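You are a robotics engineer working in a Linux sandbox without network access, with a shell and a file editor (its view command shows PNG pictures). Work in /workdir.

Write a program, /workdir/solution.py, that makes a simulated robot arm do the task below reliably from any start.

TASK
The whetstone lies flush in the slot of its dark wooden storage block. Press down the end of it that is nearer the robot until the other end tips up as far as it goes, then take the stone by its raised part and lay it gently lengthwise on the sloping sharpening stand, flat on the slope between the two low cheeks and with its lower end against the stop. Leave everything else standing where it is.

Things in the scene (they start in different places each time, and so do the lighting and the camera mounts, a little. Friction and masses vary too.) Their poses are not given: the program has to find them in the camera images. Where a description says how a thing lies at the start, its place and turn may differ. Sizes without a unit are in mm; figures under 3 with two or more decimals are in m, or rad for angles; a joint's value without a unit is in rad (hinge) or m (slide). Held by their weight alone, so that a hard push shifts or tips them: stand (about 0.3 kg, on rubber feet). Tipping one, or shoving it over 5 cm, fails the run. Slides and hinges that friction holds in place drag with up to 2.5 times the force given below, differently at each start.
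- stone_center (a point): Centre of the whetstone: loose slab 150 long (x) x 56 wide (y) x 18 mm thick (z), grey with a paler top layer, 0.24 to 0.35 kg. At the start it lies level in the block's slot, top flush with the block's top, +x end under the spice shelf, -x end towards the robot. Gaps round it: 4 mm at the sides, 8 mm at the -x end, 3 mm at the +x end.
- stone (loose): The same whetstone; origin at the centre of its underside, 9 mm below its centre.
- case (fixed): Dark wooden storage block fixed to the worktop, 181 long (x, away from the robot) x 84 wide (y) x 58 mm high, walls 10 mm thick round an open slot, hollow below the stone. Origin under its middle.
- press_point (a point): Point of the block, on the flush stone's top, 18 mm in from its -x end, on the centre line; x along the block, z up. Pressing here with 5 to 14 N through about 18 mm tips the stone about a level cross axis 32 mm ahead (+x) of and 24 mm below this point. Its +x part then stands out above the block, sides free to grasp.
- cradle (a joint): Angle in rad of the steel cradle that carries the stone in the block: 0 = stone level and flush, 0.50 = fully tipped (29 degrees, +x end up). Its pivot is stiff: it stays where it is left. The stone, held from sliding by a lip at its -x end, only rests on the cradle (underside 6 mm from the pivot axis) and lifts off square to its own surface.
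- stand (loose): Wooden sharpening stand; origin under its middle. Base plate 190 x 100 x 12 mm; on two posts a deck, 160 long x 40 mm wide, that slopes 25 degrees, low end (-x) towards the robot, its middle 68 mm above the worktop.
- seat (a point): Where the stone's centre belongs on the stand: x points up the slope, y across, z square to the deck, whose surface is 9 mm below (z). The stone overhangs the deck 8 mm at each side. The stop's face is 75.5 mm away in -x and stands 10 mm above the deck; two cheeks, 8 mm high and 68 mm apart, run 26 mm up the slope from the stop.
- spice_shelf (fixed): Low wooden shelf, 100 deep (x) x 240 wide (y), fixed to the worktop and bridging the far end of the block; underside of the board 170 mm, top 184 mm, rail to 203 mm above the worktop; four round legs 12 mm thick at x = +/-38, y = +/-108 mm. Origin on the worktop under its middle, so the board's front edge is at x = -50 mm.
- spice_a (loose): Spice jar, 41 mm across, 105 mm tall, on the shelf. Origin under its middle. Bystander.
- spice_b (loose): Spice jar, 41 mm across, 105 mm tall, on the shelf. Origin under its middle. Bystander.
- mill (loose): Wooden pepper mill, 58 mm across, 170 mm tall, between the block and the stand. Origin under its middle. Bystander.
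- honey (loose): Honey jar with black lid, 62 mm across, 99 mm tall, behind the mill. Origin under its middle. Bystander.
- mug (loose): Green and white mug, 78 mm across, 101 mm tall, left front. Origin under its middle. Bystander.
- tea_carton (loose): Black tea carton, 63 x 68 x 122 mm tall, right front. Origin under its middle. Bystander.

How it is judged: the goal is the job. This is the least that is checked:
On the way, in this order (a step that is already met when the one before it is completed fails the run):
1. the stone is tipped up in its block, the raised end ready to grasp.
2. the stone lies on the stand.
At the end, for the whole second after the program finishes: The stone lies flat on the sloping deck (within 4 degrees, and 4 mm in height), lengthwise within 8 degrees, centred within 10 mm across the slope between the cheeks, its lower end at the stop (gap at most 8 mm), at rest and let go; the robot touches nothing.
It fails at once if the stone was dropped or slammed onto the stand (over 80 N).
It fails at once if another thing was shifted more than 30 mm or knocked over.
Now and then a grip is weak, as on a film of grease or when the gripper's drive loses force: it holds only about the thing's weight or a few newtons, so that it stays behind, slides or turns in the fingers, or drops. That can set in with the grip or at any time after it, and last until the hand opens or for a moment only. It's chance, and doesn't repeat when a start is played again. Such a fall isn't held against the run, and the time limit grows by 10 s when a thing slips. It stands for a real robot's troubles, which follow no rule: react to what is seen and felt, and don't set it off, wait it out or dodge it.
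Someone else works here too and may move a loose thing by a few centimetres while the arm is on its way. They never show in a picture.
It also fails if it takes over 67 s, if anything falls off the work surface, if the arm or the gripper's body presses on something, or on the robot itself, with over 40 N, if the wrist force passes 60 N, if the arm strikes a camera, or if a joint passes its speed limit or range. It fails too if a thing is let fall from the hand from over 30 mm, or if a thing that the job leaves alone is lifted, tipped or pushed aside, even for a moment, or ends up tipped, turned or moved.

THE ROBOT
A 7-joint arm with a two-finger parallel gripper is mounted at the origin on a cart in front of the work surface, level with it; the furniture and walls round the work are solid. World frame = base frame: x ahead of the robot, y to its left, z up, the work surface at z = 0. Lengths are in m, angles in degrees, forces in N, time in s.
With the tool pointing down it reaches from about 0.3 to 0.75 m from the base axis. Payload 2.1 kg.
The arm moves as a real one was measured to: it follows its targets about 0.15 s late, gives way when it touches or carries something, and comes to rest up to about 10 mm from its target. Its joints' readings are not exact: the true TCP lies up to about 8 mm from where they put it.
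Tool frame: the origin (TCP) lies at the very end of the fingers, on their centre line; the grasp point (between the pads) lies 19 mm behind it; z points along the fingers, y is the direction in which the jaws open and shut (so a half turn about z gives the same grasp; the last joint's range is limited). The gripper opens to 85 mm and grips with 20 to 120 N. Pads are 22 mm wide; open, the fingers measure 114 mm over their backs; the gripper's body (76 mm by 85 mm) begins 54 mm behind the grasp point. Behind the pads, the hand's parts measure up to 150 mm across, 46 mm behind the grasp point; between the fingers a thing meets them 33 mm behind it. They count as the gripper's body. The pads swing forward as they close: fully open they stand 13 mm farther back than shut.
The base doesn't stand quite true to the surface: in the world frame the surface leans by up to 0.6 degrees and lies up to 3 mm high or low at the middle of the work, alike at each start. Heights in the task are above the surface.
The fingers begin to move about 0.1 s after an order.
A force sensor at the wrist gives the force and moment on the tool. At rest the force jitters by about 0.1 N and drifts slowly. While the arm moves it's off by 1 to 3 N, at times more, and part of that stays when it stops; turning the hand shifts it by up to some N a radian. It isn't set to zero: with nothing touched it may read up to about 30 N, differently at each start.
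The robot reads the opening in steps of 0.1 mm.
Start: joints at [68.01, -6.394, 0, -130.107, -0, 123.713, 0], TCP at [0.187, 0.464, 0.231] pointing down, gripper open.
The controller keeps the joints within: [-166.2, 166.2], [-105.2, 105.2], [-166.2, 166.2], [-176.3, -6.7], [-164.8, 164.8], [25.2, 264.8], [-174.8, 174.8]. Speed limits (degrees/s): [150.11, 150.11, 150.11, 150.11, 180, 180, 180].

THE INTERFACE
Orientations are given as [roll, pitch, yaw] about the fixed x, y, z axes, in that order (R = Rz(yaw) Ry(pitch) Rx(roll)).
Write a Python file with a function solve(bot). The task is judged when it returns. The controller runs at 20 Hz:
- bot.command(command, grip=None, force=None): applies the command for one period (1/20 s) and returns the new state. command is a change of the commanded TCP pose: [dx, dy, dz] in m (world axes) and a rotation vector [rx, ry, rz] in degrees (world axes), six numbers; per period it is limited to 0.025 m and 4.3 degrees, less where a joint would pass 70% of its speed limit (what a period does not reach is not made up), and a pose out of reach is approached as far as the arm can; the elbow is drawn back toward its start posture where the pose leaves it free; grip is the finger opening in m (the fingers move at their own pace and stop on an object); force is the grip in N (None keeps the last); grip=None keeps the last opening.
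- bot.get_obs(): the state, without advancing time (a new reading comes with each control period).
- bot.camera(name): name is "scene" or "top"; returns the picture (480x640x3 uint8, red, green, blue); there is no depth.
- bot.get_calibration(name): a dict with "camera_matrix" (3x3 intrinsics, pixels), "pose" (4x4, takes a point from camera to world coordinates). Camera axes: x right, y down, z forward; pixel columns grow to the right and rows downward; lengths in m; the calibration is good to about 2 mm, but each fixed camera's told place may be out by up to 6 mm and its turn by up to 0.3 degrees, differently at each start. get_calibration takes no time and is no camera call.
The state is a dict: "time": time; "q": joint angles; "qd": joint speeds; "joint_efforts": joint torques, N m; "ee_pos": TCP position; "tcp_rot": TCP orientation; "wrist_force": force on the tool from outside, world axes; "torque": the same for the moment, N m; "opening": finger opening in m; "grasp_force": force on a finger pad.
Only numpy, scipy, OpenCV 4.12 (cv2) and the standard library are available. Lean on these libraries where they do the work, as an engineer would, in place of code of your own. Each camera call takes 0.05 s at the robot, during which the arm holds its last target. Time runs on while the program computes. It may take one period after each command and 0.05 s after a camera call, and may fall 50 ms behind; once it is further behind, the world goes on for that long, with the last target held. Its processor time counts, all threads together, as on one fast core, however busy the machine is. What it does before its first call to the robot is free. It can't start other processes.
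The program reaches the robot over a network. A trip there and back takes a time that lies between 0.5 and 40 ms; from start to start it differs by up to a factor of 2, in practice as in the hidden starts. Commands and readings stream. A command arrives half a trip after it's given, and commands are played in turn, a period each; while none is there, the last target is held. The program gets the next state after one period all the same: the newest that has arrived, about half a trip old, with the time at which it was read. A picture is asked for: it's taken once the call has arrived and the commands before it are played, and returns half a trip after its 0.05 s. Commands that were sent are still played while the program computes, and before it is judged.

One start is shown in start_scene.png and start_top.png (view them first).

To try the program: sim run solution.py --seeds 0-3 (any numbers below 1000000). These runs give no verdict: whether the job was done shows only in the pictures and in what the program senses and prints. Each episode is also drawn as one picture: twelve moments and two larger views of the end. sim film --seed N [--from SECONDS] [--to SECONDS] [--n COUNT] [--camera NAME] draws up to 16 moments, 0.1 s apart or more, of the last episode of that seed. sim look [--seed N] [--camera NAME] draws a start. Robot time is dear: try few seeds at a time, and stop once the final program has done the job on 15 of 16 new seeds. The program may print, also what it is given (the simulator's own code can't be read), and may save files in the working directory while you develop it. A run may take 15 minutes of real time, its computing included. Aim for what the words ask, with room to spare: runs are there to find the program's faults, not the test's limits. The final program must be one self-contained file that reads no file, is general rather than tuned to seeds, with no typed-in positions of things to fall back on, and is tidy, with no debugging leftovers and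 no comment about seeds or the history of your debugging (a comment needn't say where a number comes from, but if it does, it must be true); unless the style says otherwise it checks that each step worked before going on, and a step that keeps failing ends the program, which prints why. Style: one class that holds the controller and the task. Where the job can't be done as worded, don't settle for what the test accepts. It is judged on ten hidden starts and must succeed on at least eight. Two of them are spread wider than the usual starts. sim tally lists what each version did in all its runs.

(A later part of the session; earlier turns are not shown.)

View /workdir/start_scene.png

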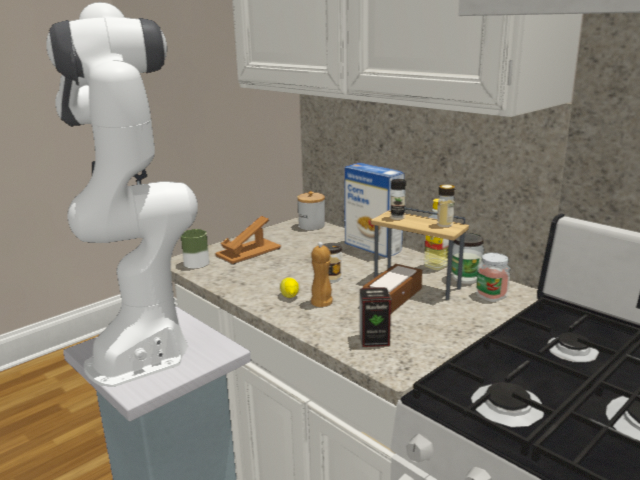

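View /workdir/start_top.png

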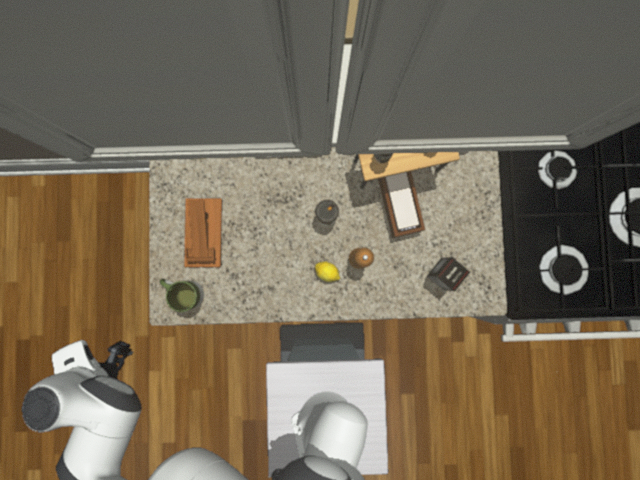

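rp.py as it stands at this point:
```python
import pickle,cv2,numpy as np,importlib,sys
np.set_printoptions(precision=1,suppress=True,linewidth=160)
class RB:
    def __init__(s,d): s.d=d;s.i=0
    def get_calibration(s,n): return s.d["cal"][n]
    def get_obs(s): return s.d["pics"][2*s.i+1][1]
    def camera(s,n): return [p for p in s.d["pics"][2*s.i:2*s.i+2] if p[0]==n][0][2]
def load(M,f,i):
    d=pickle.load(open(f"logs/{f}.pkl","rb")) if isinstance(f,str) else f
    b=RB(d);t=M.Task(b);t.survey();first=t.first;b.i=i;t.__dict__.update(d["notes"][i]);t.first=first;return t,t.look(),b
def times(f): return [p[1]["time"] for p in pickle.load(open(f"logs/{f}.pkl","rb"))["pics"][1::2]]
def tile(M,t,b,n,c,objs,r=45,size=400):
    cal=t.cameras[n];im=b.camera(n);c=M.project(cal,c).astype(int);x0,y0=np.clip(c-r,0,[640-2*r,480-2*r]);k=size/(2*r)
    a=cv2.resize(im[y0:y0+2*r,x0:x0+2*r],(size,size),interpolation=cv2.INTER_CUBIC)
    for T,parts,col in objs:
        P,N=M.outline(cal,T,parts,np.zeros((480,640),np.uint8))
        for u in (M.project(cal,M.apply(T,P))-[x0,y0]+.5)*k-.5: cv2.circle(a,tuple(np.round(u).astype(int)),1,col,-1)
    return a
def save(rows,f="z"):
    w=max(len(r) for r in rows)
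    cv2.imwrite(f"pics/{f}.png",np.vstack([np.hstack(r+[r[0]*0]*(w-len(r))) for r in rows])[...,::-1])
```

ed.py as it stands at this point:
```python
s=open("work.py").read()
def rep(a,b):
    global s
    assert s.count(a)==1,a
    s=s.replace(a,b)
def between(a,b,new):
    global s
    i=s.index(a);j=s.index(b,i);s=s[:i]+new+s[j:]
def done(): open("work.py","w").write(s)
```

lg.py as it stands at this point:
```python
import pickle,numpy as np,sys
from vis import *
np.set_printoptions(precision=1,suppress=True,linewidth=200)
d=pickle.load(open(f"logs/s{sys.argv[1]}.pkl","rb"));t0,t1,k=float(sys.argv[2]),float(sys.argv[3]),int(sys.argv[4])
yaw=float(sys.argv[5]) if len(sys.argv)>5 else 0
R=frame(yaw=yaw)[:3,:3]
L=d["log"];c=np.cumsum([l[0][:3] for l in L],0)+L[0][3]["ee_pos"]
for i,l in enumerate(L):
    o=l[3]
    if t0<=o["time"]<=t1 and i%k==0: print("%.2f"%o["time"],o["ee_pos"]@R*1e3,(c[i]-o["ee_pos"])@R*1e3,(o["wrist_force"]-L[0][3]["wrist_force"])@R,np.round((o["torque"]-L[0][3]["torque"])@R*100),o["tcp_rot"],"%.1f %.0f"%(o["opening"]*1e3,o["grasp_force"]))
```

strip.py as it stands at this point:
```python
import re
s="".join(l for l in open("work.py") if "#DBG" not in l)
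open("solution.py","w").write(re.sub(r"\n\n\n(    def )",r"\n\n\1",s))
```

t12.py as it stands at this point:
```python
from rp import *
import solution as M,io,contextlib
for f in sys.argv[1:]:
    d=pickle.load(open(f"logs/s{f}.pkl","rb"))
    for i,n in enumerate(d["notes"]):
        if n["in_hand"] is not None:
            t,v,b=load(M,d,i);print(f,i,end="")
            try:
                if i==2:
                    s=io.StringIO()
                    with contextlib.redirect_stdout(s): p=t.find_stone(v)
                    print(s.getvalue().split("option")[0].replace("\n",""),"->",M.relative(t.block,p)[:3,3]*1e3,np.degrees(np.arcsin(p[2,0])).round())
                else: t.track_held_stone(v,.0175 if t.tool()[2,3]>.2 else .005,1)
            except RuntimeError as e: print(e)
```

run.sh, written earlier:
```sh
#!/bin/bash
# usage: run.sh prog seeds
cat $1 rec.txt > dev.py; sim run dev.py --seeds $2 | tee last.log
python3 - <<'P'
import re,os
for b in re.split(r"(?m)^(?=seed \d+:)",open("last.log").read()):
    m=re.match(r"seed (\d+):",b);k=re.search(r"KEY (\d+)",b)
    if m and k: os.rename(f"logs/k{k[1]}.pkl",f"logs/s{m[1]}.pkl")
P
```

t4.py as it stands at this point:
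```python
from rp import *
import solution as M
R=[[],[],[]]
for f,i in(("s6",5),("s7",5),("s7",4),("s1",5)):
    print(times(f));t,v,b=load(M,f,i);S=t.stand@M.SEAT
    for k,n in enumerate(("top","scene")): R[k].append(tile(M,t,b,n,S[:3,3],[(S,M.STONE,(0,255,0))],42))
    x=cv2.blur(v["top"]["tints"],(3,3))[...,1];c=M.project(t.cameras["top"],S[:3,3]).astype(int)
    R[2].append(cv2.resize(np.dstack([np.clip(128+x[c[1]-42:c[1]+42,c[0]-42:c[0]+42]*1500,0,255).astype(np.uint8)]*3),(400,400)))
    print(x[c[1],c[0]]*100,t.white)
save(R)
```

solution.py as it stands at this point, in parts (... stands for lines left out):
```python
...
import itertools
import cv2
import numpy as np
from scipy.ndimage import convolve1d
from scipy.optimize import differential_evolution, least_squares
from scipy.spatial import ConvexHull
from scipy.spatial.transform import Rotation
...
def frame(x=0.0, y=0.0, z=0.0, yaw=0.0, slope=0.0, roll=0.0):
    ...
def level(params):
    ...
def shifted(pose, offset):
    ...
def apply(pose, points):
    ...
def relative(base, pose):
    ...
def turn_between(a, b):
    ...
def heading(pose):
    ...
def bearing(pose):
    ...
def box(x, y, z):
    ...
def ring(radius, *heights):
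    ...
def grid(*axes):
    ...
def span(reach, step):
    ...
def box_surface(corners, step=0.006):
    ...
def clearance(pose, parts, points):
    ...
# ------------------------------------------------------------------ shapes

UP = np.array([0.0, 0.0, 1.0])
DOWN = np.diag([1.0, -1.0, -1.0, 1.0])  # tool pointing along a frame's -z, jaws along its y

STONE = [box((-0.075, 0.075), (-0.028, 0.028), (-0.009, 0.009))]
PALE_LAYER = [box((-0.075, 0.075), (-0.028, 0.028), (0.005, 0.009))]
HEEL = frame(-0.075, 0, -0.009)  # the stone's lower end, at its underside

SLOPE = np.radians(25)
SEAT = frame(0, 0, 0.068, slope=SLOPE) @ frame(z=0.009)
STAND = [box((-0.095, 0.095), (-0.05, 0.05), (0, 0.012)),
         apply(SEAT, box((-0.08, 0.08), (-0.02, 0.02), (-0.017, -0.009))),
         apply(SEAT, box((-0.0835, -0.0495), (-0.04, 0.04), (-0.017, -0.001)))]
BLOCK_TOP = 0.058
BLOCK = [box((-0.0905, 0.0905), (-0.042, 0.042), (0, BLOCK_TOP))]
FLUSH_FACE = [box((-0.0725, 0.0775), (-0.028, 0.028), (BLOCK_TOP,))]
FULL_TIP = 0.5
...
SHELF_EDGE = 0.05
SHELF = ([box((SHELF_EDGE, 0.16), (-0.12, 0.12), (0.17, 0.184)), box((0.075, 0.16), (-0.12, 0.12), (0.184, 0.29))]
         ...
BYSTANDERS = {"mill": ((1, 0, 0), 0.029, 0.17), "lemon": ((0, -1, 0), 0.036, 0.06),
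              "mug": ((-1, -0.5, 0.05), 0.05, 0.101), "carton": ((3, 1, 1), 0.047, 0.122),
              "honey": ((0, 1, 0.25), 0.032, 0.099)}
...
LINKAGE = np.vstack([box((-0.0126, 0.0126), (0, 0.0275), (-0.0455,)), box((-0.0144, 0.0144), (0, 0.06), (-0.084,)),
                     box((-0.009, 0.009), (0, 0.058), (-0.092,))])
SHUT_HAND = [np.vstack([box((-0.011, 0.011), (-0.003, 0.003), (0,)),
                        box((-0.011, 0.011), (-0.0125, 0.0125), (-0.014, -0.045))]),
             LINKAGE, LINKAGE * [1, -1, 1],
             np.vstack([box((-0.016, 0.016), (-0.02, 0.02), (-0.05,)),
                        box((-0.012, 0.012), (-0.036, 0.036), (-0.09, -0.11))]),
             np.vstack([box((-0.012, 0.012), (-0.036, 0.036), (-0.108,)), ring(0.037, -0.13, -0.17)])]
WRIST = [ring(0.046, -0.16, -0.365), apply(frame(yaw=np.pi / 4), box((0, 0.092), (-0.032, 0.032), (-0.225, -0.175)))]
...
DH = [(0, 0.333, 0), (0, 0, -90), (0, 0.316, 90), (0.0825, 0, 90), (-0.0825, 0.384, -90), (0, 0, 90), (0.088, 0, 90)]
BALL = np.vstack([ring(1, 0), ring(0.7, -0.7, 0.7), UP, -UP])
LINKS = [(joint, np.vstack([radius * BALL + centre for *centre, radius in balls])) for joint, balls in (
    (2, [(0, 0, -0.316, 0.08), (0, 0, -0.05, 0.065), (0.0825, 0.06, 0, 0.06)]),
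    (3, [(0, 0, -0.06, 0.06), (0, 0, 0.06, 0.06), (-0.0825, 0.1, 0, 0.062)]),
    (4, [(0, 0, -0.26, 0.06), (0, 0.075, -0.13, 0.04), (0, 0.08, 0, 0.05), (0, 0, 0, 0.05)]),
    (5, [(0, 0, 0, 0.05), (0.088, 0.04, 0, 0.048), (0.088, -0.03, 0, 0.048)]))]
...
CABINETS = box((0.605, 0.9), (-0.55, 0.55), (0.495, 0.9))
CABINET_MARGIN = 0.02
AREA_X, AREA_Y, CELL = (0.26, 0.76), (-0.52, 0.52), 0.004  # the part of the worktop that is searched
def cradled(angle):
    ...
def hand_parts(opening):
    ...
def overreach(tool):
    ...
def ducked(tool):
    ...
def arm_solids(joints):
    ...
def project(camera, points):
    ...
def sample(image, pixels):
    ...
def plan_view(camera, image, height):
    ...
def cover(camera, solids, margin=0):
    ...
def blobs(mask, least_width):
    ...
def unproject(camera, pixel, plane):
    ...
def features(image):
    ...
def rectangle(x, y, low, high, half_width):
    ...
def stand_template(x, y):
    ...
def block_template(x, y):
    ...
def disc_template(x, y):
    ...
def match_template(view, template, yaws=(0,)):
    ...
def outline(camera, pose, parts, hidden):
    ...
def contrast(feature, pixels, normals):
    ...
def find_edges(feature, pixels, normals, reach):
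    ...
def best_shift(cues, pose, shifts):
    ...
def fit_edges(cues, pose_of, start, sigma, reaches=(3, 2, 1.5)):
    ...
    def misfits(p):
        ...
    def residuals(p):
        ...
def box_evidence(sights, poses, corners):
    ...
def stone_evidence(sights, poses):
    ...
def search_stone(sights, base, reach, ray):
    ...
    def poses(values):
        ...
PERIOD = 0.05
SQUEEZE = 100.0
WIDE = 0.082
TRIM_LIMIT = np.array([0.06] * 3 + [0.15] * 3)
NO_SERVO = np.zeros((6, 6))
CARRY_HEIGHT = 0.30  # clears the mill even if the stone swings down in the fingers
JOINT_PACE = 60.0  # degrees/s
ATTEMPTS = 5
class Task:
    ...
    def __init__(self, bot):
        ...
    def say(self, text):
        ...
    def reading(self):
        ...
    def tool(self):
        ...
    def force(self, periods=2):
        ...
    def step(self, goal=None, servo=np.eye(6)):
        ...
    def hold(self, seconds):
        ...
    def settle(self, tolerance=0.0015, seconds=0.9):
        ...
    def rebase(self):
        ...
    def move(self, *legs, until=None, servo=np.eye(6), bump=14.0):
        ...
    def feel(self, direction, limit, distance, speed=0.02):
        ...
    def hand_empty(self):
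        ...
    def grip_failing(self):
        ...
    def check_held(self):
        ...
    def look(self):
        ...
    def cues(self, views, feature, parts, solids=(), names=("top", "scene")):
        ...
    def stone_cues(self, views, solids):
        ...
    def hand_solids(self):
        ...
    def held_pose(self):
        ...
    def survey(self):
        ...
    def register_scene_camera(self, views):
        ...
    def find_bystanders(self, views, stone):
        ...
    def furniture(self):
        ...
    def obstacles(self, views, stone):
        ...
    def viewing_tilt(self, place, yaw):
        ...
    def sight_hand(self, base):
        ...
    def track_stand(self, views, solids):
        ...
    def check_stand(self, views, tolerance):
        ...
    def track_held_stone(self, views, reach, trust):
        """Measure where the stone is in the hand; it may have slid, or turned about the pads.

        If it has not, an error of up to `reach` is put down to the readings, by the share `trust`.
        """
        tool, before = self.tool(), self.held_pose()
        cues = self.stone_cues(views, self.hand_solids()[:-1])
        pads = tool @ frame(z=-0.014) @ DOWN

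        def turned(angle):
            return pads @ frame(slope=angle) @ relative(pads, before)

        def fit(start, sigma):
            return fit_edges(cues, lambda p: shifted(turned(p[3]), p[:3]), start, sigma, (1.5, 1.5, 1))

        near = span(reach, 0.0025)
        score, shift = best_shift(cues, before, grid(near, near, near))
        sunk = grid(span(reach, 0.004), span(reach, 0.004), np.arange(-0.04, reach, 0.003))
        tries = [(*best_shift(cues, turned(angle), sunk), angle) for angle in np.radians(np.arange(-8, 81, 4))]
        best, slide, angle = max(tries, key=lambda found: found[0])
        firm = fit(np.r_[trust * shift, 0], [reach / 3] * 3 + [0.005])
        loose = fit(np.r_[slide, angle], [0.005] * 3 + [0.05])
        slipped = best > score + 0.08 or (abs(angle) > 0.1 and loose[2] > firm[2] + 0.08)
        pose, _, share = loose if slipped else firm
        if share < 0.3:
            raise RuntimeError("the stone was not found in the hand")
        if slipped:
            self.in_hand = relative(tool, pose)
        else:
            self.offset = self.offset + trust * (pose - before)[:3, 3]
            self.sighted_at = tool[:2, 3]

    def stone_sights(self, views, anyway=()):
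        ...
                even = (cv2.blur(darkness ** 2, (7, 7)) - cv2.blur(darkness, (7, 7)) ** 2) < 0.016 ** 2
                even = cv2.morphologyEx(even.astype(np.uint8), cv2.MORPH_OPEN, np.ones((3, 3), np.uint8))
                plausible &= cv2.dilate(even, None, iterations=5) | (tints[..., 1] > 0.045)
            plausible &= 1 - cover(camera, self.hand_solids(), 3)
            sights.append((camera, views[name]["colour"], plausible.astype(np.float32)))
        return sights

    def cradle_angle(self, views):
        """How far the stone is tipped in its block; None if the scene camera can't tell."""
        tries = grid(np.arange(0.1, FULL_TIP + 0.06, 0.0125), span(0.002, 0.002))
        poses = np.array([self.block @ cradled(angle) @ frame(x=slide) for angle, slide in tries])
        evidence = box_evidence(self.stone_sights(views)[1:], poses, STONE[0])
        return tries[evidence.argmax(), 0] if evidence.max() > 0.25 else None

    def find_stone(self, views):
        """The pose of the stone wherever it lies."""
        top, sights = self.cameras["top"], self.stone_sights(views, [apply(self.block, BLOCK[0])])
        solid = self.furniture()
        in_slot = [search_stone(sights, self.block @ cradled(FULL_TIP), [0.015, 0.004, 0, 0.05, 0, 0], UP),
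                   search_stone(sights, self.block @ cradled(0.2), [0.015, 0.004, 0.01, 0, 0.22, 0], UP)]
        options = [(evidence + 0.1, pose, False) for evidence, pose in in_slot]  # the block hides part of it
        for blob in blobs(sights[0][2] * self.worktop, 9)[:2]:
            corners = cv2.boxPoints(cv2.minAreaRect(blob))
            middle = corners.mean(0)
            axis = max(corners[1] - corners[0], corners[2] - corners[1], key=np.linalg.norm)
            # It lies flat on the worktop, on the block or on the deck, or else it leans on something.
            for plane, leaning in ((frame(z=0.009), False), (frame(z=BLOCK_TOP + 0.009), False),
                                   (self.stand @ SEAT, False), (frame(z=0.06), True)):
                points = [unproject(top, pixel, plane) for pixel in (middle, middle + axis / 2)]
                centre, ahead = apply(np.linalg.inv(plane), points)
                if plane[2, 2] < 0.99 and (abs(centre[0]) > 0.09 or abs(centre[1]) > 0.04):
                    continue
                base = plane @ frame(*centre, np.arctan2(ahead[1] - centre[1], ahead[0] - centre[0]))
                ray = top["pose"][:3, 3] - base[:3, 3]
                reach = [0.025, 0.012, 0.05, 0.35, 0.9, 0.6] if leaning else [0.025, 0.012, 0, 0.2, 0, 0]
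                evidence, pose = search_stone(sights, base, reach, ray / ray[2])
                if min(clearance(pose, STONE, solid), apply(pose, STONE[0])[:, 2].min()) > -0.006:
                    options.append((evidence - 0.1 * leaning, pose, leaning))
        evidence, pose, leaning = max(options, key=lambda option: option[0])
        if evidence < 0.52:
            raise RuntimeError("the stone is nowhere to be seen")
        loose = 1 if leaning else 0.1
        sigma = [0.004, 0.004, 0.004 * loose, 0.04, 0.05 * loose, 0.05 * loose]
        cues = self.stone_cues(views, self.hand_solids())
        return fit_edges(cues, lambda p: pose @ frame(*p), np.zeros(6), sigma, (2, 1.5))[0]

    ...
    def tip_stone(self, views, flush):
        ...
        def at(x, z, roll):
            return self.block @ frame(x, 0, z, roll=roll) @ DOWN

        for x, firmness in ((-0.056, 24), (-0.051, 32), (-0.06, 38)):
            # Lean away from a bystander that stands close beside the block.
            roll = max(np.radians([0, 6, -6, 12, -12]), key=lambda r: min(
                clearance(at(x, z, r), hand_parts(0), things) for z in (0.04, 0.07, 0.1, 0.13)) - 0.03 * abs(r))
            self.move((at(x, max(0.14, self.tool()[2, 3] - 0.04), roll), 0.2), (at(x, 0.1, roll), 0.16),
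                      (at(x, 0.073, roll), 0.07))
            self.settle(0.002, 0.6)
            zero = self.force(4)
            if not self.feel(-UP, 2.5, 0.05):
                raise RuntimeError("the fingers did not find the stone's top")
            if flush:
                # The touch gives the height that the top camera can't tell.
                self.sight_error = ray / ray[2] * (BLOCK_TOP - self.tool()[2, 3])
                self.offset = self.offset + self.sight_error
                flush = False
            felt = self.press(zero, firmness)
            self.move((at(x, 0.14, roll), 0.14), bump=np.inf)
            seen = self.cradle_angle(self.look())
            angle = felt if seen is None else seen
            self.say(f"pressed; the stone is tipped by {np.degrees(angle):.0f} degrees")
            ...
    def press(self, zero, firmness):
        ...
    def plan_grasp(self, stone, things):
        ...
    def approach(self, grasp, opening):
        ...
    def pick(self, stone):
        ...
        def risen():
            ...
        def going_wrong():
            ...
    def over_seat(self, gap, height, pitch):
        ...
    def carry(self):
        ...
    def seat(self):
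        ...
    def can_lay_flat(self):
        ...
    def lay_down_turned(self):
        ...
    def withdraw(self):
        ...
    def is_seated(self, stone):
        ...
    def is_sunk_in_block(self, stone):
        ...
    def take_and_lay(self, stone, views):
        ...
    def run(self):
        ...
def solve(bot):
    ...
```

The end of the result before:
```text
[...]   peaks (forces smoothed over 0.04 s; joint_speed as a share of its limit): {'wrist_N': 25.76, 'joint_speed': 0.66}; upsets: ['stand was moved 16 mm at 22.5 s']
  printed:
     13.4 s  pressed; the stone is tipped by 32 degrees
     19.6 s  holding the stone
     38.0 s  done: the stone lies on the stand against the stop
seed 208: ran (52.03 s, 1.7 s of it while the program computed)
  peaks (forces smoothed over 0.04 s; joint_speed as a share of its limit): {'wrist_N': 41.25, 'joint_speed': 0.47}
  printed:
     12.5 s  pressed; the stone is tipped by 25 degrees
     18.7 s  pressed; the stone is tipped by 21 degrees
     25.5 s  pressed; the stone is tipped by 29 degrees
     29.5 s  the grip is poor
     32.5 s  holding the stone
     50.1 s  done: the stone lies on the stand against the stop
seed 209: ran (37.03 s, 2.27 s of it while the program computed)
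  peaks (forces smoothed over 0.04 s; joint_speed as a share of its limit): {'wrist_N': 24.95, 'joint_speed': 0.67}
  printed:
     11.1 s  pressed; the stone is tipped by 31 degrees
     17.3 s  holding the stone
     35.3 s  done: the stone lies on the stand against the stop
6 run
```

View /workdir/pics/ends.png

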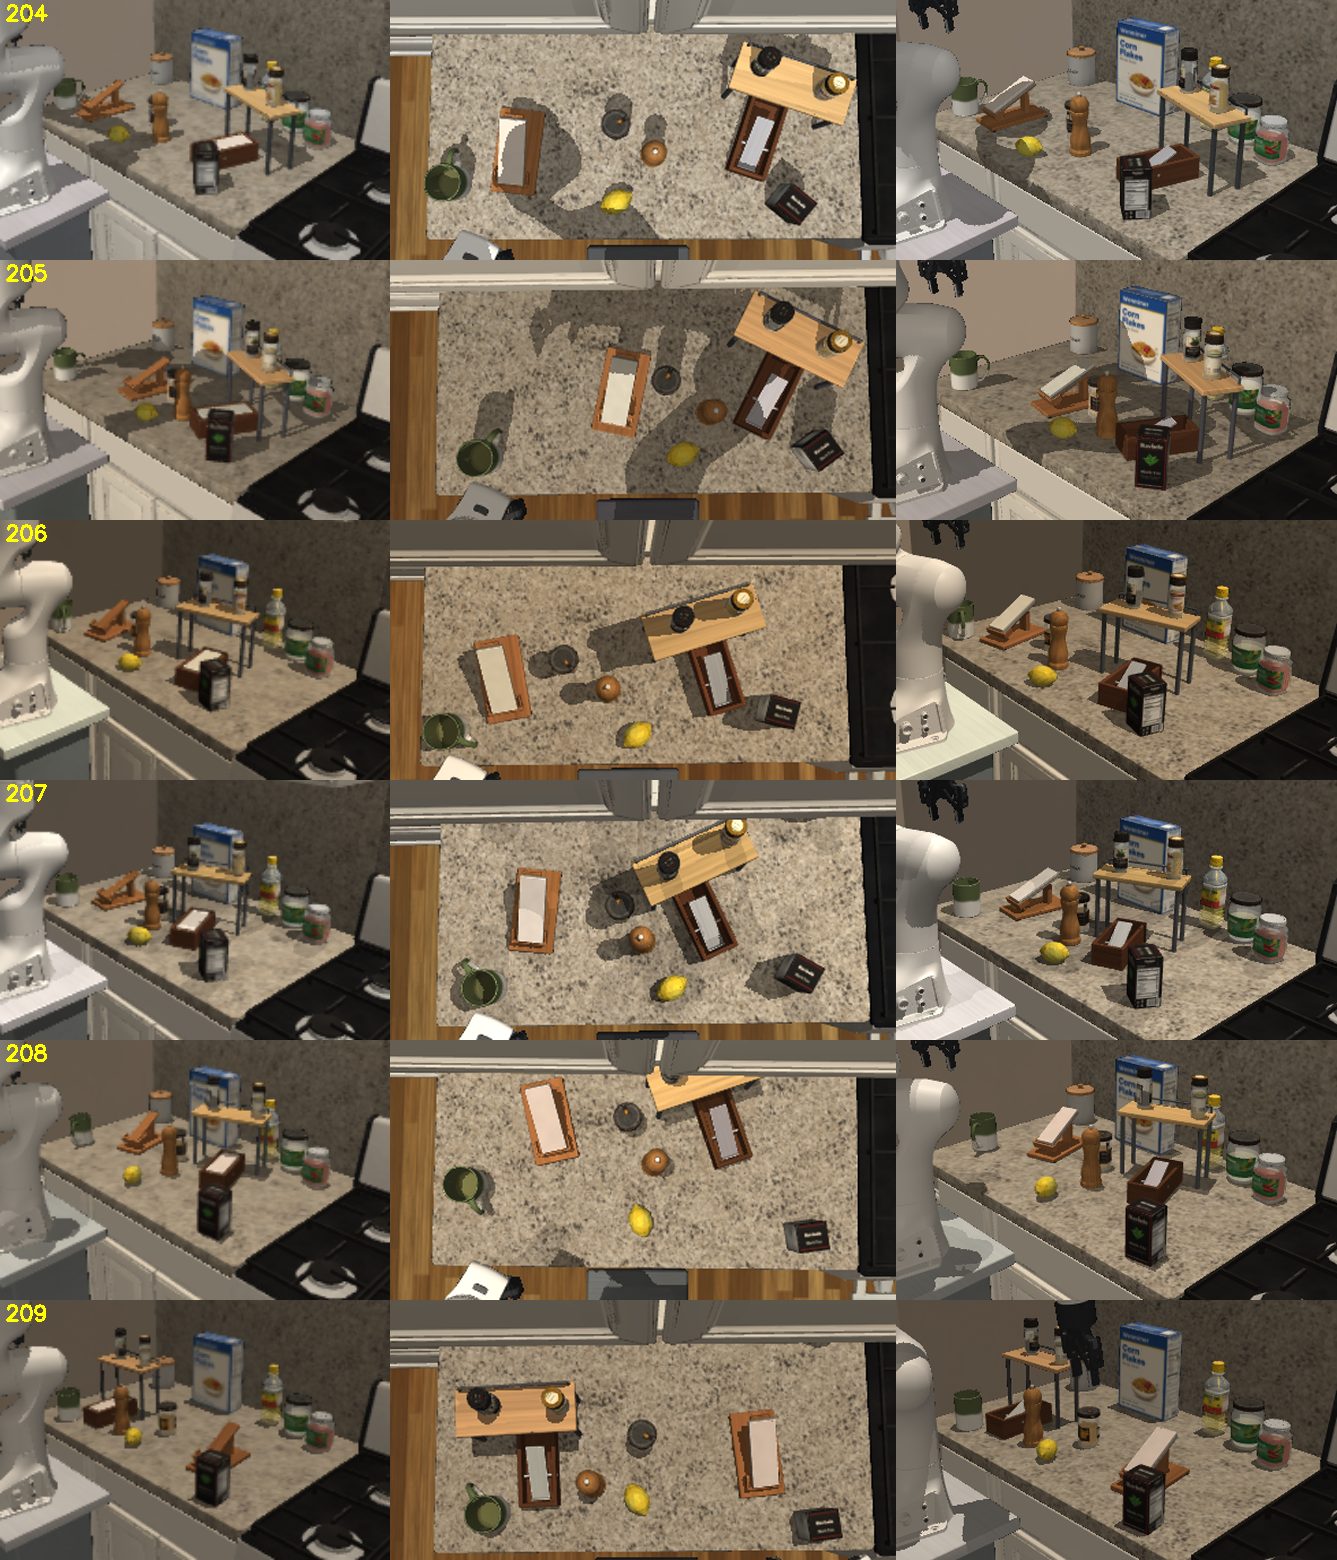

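```bash
cd /workdir && ./run.sh work.py 208 | grep -v -e option -e "(no)" | cut -c1-160; cat > t15.py <<'E'
from rp import *
import work as M
rows=[[],[]]
for f in sys.argv[1:]:
  d=pickle.load(open(f"logs/s{f}.pkl","rb"))
  for i,n in enumerate(d["notes"][:8]):
    if n["in_hand"] is None and .12<n["state"]["ee_pos"][2]<.17:
        t,v,b=load(M,d,i);print(f,i,end="");a=t.cradle_angle(v);p=t.block@M.cradled(.5)
        rows[0].append(tile(M,t,b,"scene",p[:3,3],[(p,M.STONE,(255,0,0)),(t.block,M.BLOCK,(0,0,255))],size=400,r=35))
        m=t.stone_sights(v)[1][2];c=M.project(t.cameras["scene"],p[:3,3]).astype(int)
        rows[1].append((cv2.resize(m[c[1]-35:c[1]+35,c[0]-35:c[0]+35],(400,400),interpolation=0)[...,None]*.7+.3).__mul__(tile(M,t,b,"scene",p[:3,3],[],size=400,r=35)).astype(np.uint8))
save(rows)
E
python3 t15.py 208 117
```

View /workdir/pics/z.png

```text
seed 208: ran (43.81 s, 1.95 s of it while the program computed)
  peaks (forces smoothed over 0.04 s; joint_speed as a share of its limit): {'wrist_N': 35.37, 'joint_speed': 0.49}
  printed:
       hand [-6.6  3.   3.3] 0.81
       roll 0.0
       touch z -4.9
       press [-66.4  -0.   40.8] 9.0 [ 3.3  1.4 24. ]
       cradle 13 14 16 18 20 23 25 28 29 31 38 44 49 48 47 45 44 43 42
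     12.7 s  pressed; the stone is tipped by 24 degrees
       felt 28.6
       roll 0.0
       press [-52.5   0.3  48. ] 23.8 [ 6.2  1.2 33.1]
       cradle 15 17 19 22 25 29 31 33 36 39 41 44 44 44 43 44 44 43 41
     18.8 s  pressed; the stone is tipped by 27 degrees
       felt 28.6
       grasp room 0.009649059816982877
     24.3 s  holding the stone
       held [  3.3  -8.4 -16.1] 0.1 0.61 0.68 [  4.  -4. -10.] 8.0 76 80 0.69 0.75 7.0
       stand [0.8 0.7] 0.3 80
       held [-2.2  2.6 -2.3] 0.1 0.79 0.79 [ 0.  4. -1.] 4.0 48 48 0.76 0.76 4.0
       stand [0.1 0.1] 0.4 71
     32.8 s  hover [42.4  0.3  7.6] [ 0.1 -1.2  0.1]
     33.4 s  touch [42.2  0.3  6.8] [-0.  -1.3 -0.1]
     34.2 s  raised [35.6  0.2  6.7] [ 0.  -1.2  0. ]
     36.6 s  slid [-5.7 -0.5 10.3] [ 0.  -1.8 -0. ]
       stand [-3.9 -0. ] -0.6 84
     37.7 s  down [-3.5 -1.2  5.9] [ 0.3 -1.6 -0.1]
       in cradle 0.23 [-3. -4. 62.] 29.0
       in cradle 0.39 [-3. -4. 53.] -1.0
       stand [-0.7 -0.6] -0.1 141
       seated? [ 0.  -0.5  0. ] [74.5 -1.6 -0.2] 0.1
     41.9 s  done: the stone lies on the stand against the stop
    KEY 85651
seed 208 drawn, picture: /workdir/pics/film_55_208.png
1 run
208 2   cradle 13 14 16 18 20 23 25 28 29 31 38 44 49 48 47 45 44 43 42
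208 3   cradle 15 17 19 22 25 29 31 33 36 39 41 44 44 44 43 44 44 43 41
117 2   cradle 11 12 12 12 12 12 11 12 15 19 23 27 34 44 56 61 63 63 63
```

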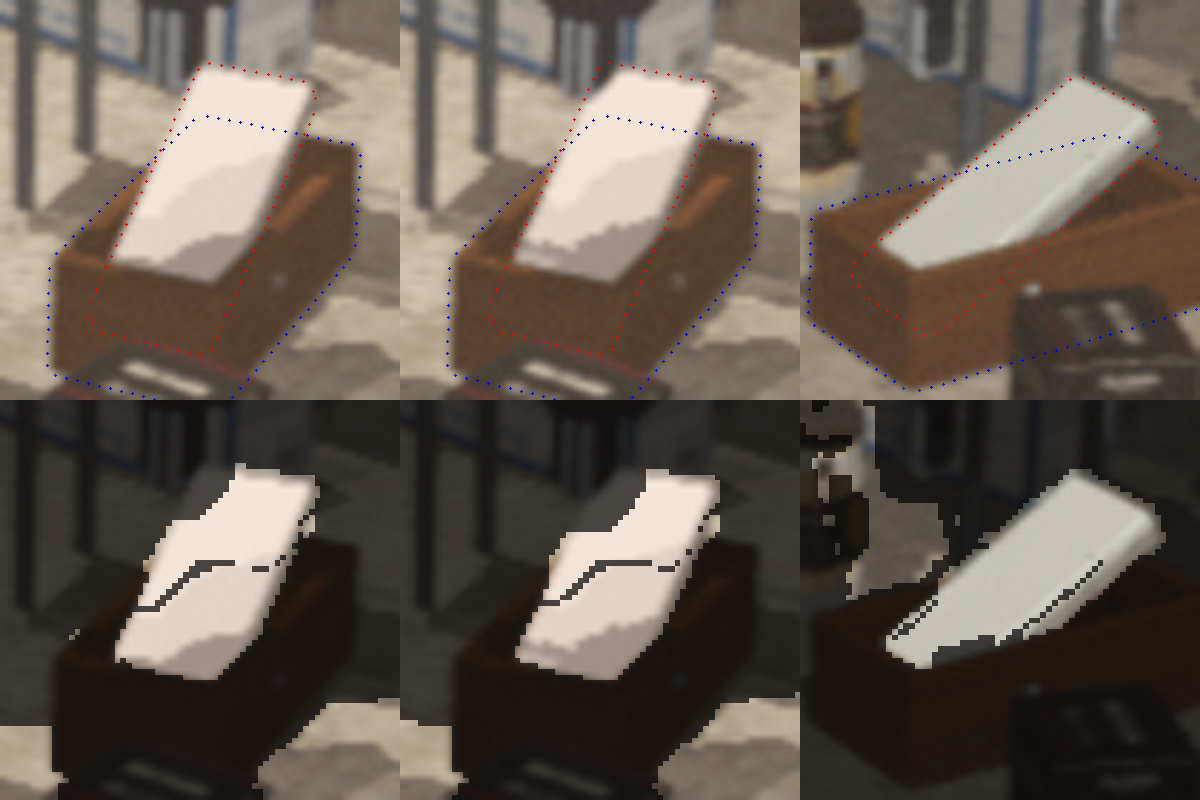

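```bash
cd /workdir && cat > p.py <<'E'
from ed import *
rep("evidence = box_evidence(self.stone_sights(views)[1:], poses, STONE[0])","evidence = box_evidence(self.stone_sights(views)[1:], poses, RAISED_END)")
rep("HEEL = frame(","RAISED_END = box((0.025, 0.075), (-0.028, 0.028), (-0.009, 0.009))\nHEEL = frame(")
done()
E
python3 p.py; python3 t15.py 208 0 1 2 3 4 5 6 7 117 122; sed -i 's/import solution/import work/' t1[1-4].py; cat > t16.py <<'E'
from rp import *
import work as M
rows=[]
for f,i in (("208",4),("208",5),("117",3)):
    t,v,b=load(M,"s"+f,i);p0=t.held_pose();t.track_held_stone(v,.0175 if t.tool()[2,3]>.2 else .005,1);p=t.held_pose();print(t.stand[:3,3]*1e3)
    rows.append([tile(M,t,b,n,p[:3,3],[(p0,M.STONE,(0,255,0)),(p,M.STONE,(255,0,0))],size=450,r=45) for n in("top","scene")])
save(list(map(list,zip(*rows))))
E
python3 t16.py
```

View /workdir/pics/z.png

```text
208 2   cradle 9 9 7 7 9 10 11 11 10 12 21 29 32 33 32 33 35 36 36
208 3   cradle 13 10 10 10 11 13 14 14 12 12 20 26 28 29 30 31 33 34 34
0 2   cradle 29 25 20 18 16 18 19 19 19 18 18 23 26 30 33 33 34 35 35
1 2   cradle 24 23 20 19 21 22 21 19 24 38 47 51 54 56 57 58 58 58 57
2 2   cradle 39 38 37 33 30 26 21 18 19 24 27 29 32 35 36 35 35 35 34
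3 2   cradle 22 23 21 21 23 27 31 33 34 33 33 34 37 40 45 48 48 49 49
4 2   cradle 32 29 26 23 18 15 14 14 17 22 23 24 26 29 32 33 33 33 32
5 2   cradle 21 20 21 20 20 21 19 19 20 25 24 33 40 42 46 48 48 49 49
6 2   cradle 25 24 22 17 14 12 10 12 15 20 22 25 28 28 31 32 30 31 30
7 2   cradle 26 25 26 27 29 30 31 32 33 36 39 44 51 56 59 59 59 58 56
117 2   cradle 17 15 13 12 10 9 8 10 17 26 31 33 36 40 41 42 42 42 41
122 2   cradle 34 40 43 47 48 48 43 38 35 32 35 35 39 40 43 44 46 46 47
   held [  3.3  -8.4 -16.1] 0.1 0.61 0.68 [  4.  -4. -10.] 8.0 76 80 0.69 0.75 7.0
[594.7 210.5   0. ]
   held [-1.6  3.6 -3.1] 0.1 0.79 0.79 [ 0.  4. -1.] 4.0 47 48 0.75 0.76 4.0
[595.5 211.2   0. ]
   held [ 4.5 -0.6 -1.6] 0.0 0.79 0.79 [ 4.  0. -1.] 0.0 76 72 0.7 0.66 1.0
[571.7 190.2   0. ]
```

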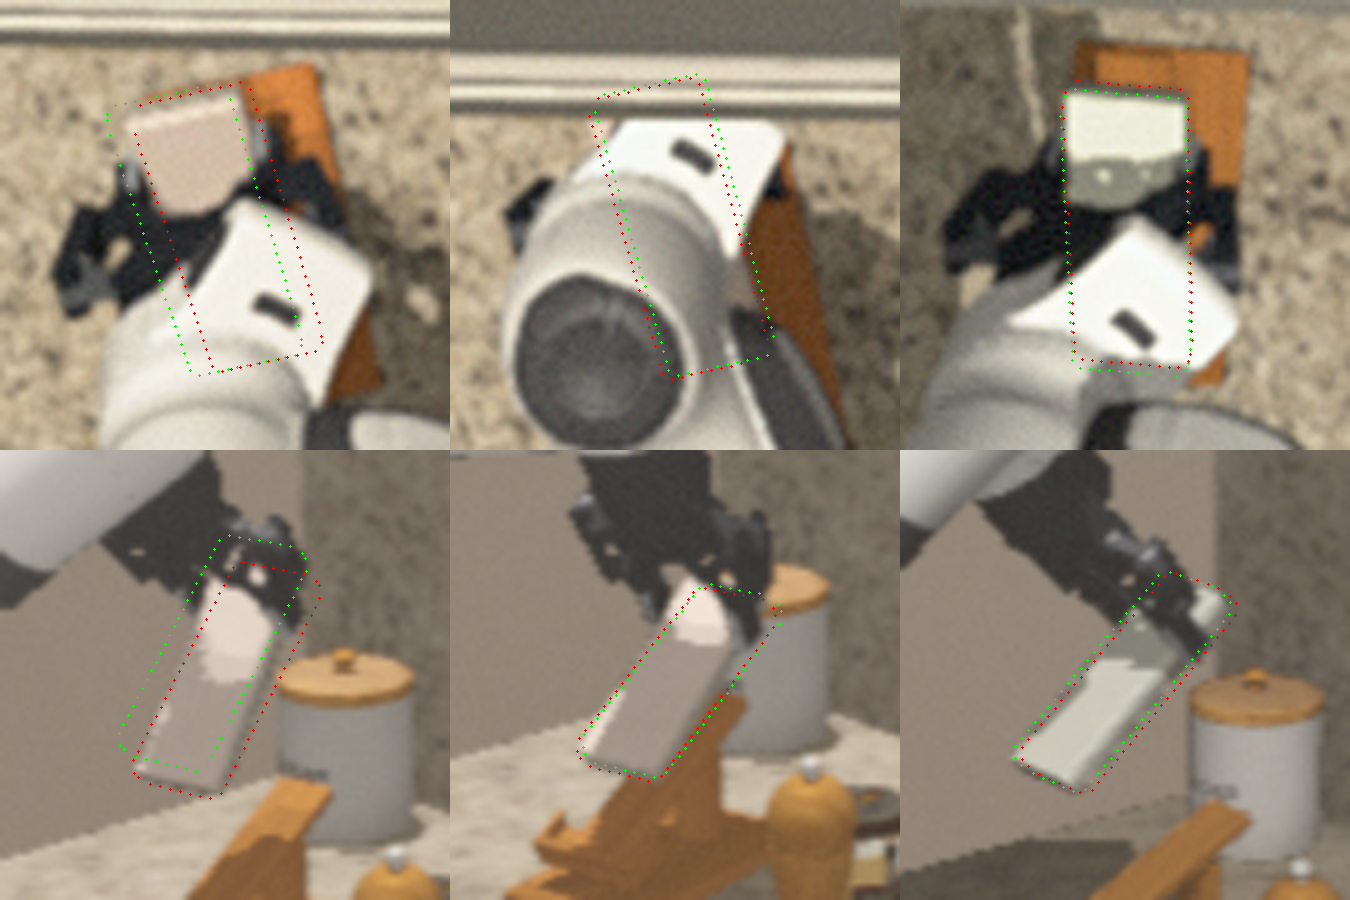

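```bash
cd /workdir && cat > p.py <<'E'
from ed import *
rep("evidence = box_evidence(self.stone_sights(views)[1:], poses, RAISED_END)","evidence = box_evidence(self.stone_sights(views)[1:], poses, PALE_LAYER[0])")
rep("RAISED_END = box((0.025, 0.075), (-0.028, 0.028), (-0.009, 0.009))\n","")
rep("loose[2] > firm[2] + 0.08","loose[2] > firm[2]")
done()
E
python3 p.py; python3 t15.py 208 0 1 2 3 4 5 6 7 117 122; python3 lg.py 208 21.8 25 2 0.35
```

```text
208 2   cradle 44 39 39 42 43 44 44 43 44 48 54 59 59 59 57 56 53 53 51
208 3   cradle 48 44 44 45 45 46 46 45 46 48 51 52 54 55 53 53 52 50 47
0 2   cradle 35 33 31 32 31 32 37 38 39 39 41 42 43 48 56 62 65 66 64
1 2   cradle 56 52 47 44 44 43 41 39 40 42 49 57 62 67 69 70 69 67 64
2 2   cradle 46 44 41 39 39 41 42 41 42 46 47 48 46 48 52 56 56 54 49
3 2   cradle 59 58 54 50 48 51 55 53 49 49 50 51 52 54 56 61 62 62 60
4 2   cradle 35 34 34 33 33 33 36 39 44 47 48 50 49 49 54 60 63 64 63
5 2   cradle 47 44 40 38 41 43 43 42 44 47 50 56 60 64 66 67 67 65 63
6 2   cradle 40 44 44 41 40 41 43 42 45 48 47 46 43 44 49 55 56 54 48
7 2   cradle 46 46 44 44 48 51 52 53 52 51 52 54 61 66 68 69 68 67 65
117 2   cradle 30 30 30 29 28 30 30 34 38 42 45 48 53 59 65 68 68 66 61
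122 2   cradle 42 40 36 35 33 34 37 40 44 46 49 50 53 55 63 69 70 69 68
21.82 [ 522.1 -375.8   65.7] [ 9.9 -3.7 -1.2] [0.3 0.7 0. ] [ 6. 65.  1.] [179.8 -28.4  18.8] 82.1 0
21.93 [ 522.9 -376.2   64.8] [ 9.1 -3.2 -0.2] [ 0.1  0.5 -0.1] [ 6. 64.  0.] [179.8 -28.4  18.8] 82.1 0
22.02 [ 523.1 -376.6   64.7] [ 8.9 -2.8 -0.1] [-0.2  0.5  0.2] [ 6. 64.  1.] [179.7 -28.5  18.8] 82.1 0
22.12 [ 523.1 -376.9   64.7] [ 8.9 -2.4 -0.1] [-0.1  0.5 -0.1] [ 6. 66.  1.] [179.7 -28.5  18.8] 70.8 0
22.23 [ 523.1 -377.1   64.8] [ 8.8 -2.3 -0.1] [-0.9  5.   3.2] [156.  25.  66.] [179.7 -28.5  18.8] 56.4 3
22.32 [ 523.3 -377.    64.9] [ 8.7 -2.3 -0.3] [-3.8  2.9  5.5] [ 87. 125.  29.] [179.7 -28.6  18.8] 54.1 104
22.43 [ 523.3 -377.1   65. ] [ 8.7 -2.3 -0.3] [-4.2  2.6  5.7] [ 71. 133.  26.] [179.7 -28.6  18.8] 54.1 104
22.52 [ 523.3 -377.    64.9] [ 8.5 -2.1  0. ] [-4.3  2.6  5.5] [ 70. 135.  25.] [179.7 -28.6  18.8] 54.1 104
22.62 [ 523.3 -377.    64.9] [ 8.2 -1.7  1.6] [-4.3  2.6  5.6] [ 72. 135.  26.] [179.7 -28.6  18.8] 54.1 104
22.73 [ 523.3 -377.    64.9] [ 7.9 -1.3  5. ] [-4.3  2.6  5.5] [ 72. 132.  26.] [179.7 -28.6  18.8] 54.1 104
22.82 [ 523.4 -377.    65.1] [ 7.5 -1.   9.6] [-5.1  1.6  3.9] [ 46. 173.  17.] [179.7 -28.6  18.8] 54.1 104
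22.93 [ 523.7 -377.    65.7] [ 6.9 -0.6 14.3] [-2.7  0.6 -0.5] [ 16. 158.   4.] [179.7 -28.7  18.8] 54.1 104
23.02 [ 525.6 -376.9   69.2] [ 4.5 -0.3 16.9] [-0.3  0.6 -2.6] [ 5. 93. -1.] [179.7 -29.   18.8] 54.1 105
23.12 [ 529.  -376.4   75.4] [ 0.  -0.5 17.6] [ 0.2  0.5 -2.7] [ 9. 91.  3.] [179.9 -29.6  18.5] 54.1 105
23.23 [ 532.4 -377.1   83.2] [-5.2  0.4 17.5] [-0.3  0.5 -2.4] [ 8. 90.  2.] [-179.9  -30.4   18.2] 54.1 105
23.32 [ 534.  -378.5   91.2] [-9.4  2.2 17.3] [-0.   0.5 -2.6] [ 6. 93.  0.] [-179.7  -30.9   18.1] 54.1 105
23.43 [ 533.4 -379.5   99.2] [-12.5   4.   16.4] [ 0.3  0.2 -2.3] [ 5. 93. -0.] [-179.6  -30.9   18.1] 54.1 105
23.52 [ 531.4 -379.5  107.2] [-16.4   4.9  13.4] [ 0.4 -0.2 -2.5] [ 4. 90.  1.] [-179.5  -30.6   18.2] 54.1 105
23.62 [ 527.4 -378.6  114. ] [-20.3   5.1   9.5] [ 0.9  0.5 -2.7] [ 5. 86.  1.] [-179.5  -30.2   18.3] 54.1 105
23.73 [ 520.8 -377.4  118.5] [-21.6   4.7   7.3] [ 0.7  0.6 -2.1] [ 6. 85.  2.] [-179.6  -29.6   18.5] 54.1 105
23.82 [ 512.1 -376.5  120.6] [-19.7   4.3   8.9] [-0.2  0.1 -3.1] [ 6. 89.  2.] [-179.7  -29.1   18.6] 54.1 105
23.93 [ 503.5 -375.9  122.7] [-15.6   3.9  14.6] [-0.2  0.1 -3.3] [ 6. 95.  2.] [-179.8  -28.7   18.7] 54.1 105
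24.02 [ 497.3 -375.4  127.6] [-11.6   3.7  21.3] [-0.2  0.2 -4.1] [  5. 100.   1.] [-179.8  -28.7   18.7] 54.1 105
24.12 [ 494.3 -375.2  137.3] [-9.7  3.5 22.9] [-0.4  0.2 -2.6] [ 6. 97.  1.] [-179.8  -28.8   18.7] 54.1 105
24.23 [ 493.4 -375.2  150.3] [-9.5  3.6 16.7] [-0.1  0.7 -3.3] [ 4. 89.  1.] [-179.9  -29.    18.8] 54.1 105
24.32 [ 492.4 -374.9  161.5] [-9.   3.4  7.7] [-0.3  0.5 -2.1] [ 6. 82.  0.] [180.  -28.9  18.9] 54.1 105
24.43 [ 490.6 -374.   166.9] [-7.3  2.4  3.4] [ 0.3  0.3 -1.8] [ 5. 83.  1.] [179.9 -28.5  19. ] 54.1 105
24.52 [ 488.6 -372.9  167.5] [-5.1  0.9  5.9] [-0.   0.4 -2.7] [ 7. 88.  2.] [179.9 -28.3  19. ] 54.1 105
24.62 [ 487.8 -372.2  167.7] [-3.6 -0.4 13.6] [ 0.2  0.4 -3.5] [ 8. 94.  3.] [-179.9  -28.2   18.9] 54.1 105
24.73 [ 488.7 -372.   171.6] [-3.8 -1.2 22.9] [-0.5  0.2 -3.9] [ 5. 94.  1.] [-179.8  -28.5   18.9] 54.1 105
24.82 [ 490.3 -371.9  181. ] [-5.  -1.8 31. ] [ 0.1  0.5 -3.7] [ 7. 97.  1.] [-179.7  -28.9   18.8] 54.1 105
24.93 [ 492.1 -373.1  196.7] [-6.7 -1.  35.5] [ 0.5  0.7 -4.1] [ 6. 94.  1.] [-179.8  -29.2   18.8] 54.1 105
```

```bash
cd /workdir && cat > p.py <<'E'
from ed import *
between("    def cradle_angle","    def find_stone",'''    def cradle_angle(self, views, felt):
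        """How far the stone is tipped in its block: the felt angle, unless the scene camera clearly disagrees."""
        tries = grid(np.arange(0.05, FULL_TIP + 0.001, 0.0125), span(0.002, 0.002))
        poses = np.array([self.block @ cradled(angle) @ frame(x=slide) for angle, slide in tries])
        sights = self.stone_sights(views)[1:]
        evidence = (box_evidence(sights, poses, STONE[0]) + box_evidence(sights, poses, PALE_LAYER[0])) / 2
        return tries[(evidence - 0.8 * abs(tries[:, 0] - felt)).argmax(), 0]

''')
rep('''            seen = self.cradle_angle(self.look())
            angle = felt if seen is None else seen
''','''            angle = self.cradle_angle(self.look(), felt)
''')
done()
E
python3 p.py; python3 strip.py; cat > t17.py <<'E'
from rp import *
import work as M
for f in sys.argv[1:]:
  d=pickle.load(open(f"logs/s{f}.pkl","rb"))
  for i,n in enumerate(d["notes"][:8]):
    if n["in_hand"] is None and .12<n["state"]["ee_pos"][2]<.17:
        t,v,b=load(M,d,i);print(f,i,np.degrees([t.cradle_angle(v,a) for a in(.5,.46,.4,.3)]))
t,v,b=load(M,"s1",3);print("stone at 12 deg",np.degrees([t.cradle_angle(v,a) for a in(.5,.2)]))
E
python3 t17.py 208 0 1 2 3 4 5 6 7 117 122; python3 t12.py 0 1 2 3 4 5 6 7 117 122 208 | awk '{print $1,$2,$0}' | cut -c1-50 | awk -F']' '{split($2,a," "); if (a[1]>1) print}'
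```

```text
208 2 [28.6 25.8 22.9 22.2]
208 3 [28.6 26.5 22.9 20.8]
0 2 [28.6 28.6 28.6 28.6]
1 2 [28.6 26.5 25.1 25.1]
2 2 [28.6 27.2 27.2 27.2]
3 2 [28.6 27.9 27.9 27.9]
4 2 [28.6 28.6 28.6 28.6]
5 2 [28.6 27.2 27.2 27.2]
6 2 [28.6 27.9 27.9 27.9]
7 2 [28.6 26.5 25.8 25.8]
117 2 [28.6 27.2 27.2 27.2]
122 2 [28.6 27.9 27.9 27.9]
stone at 12 deg [17.9 12.2]
1 4 1 4   held [4.  5.6 1. ] 9.6 0.69 0.71 [4. 8. 
1 5 1 5   held [ 4.6 -0.9  0.8] 8.2 0.69 0.76 [4. 
3 3 3 3   held [ 34.6   0.1 -21.3] 50.9 0.45 0.77 
5 3 5 3   held [ 36.9   2.3 -17.4] 58.9 0.32 0.80 
122 3 122 3   held [ 40.1   0.3 -26.2] 51.2 0.28 0
208 4 208 4   held [  5.6  -4.6 -13.6] 6.9 0.61 0.
```

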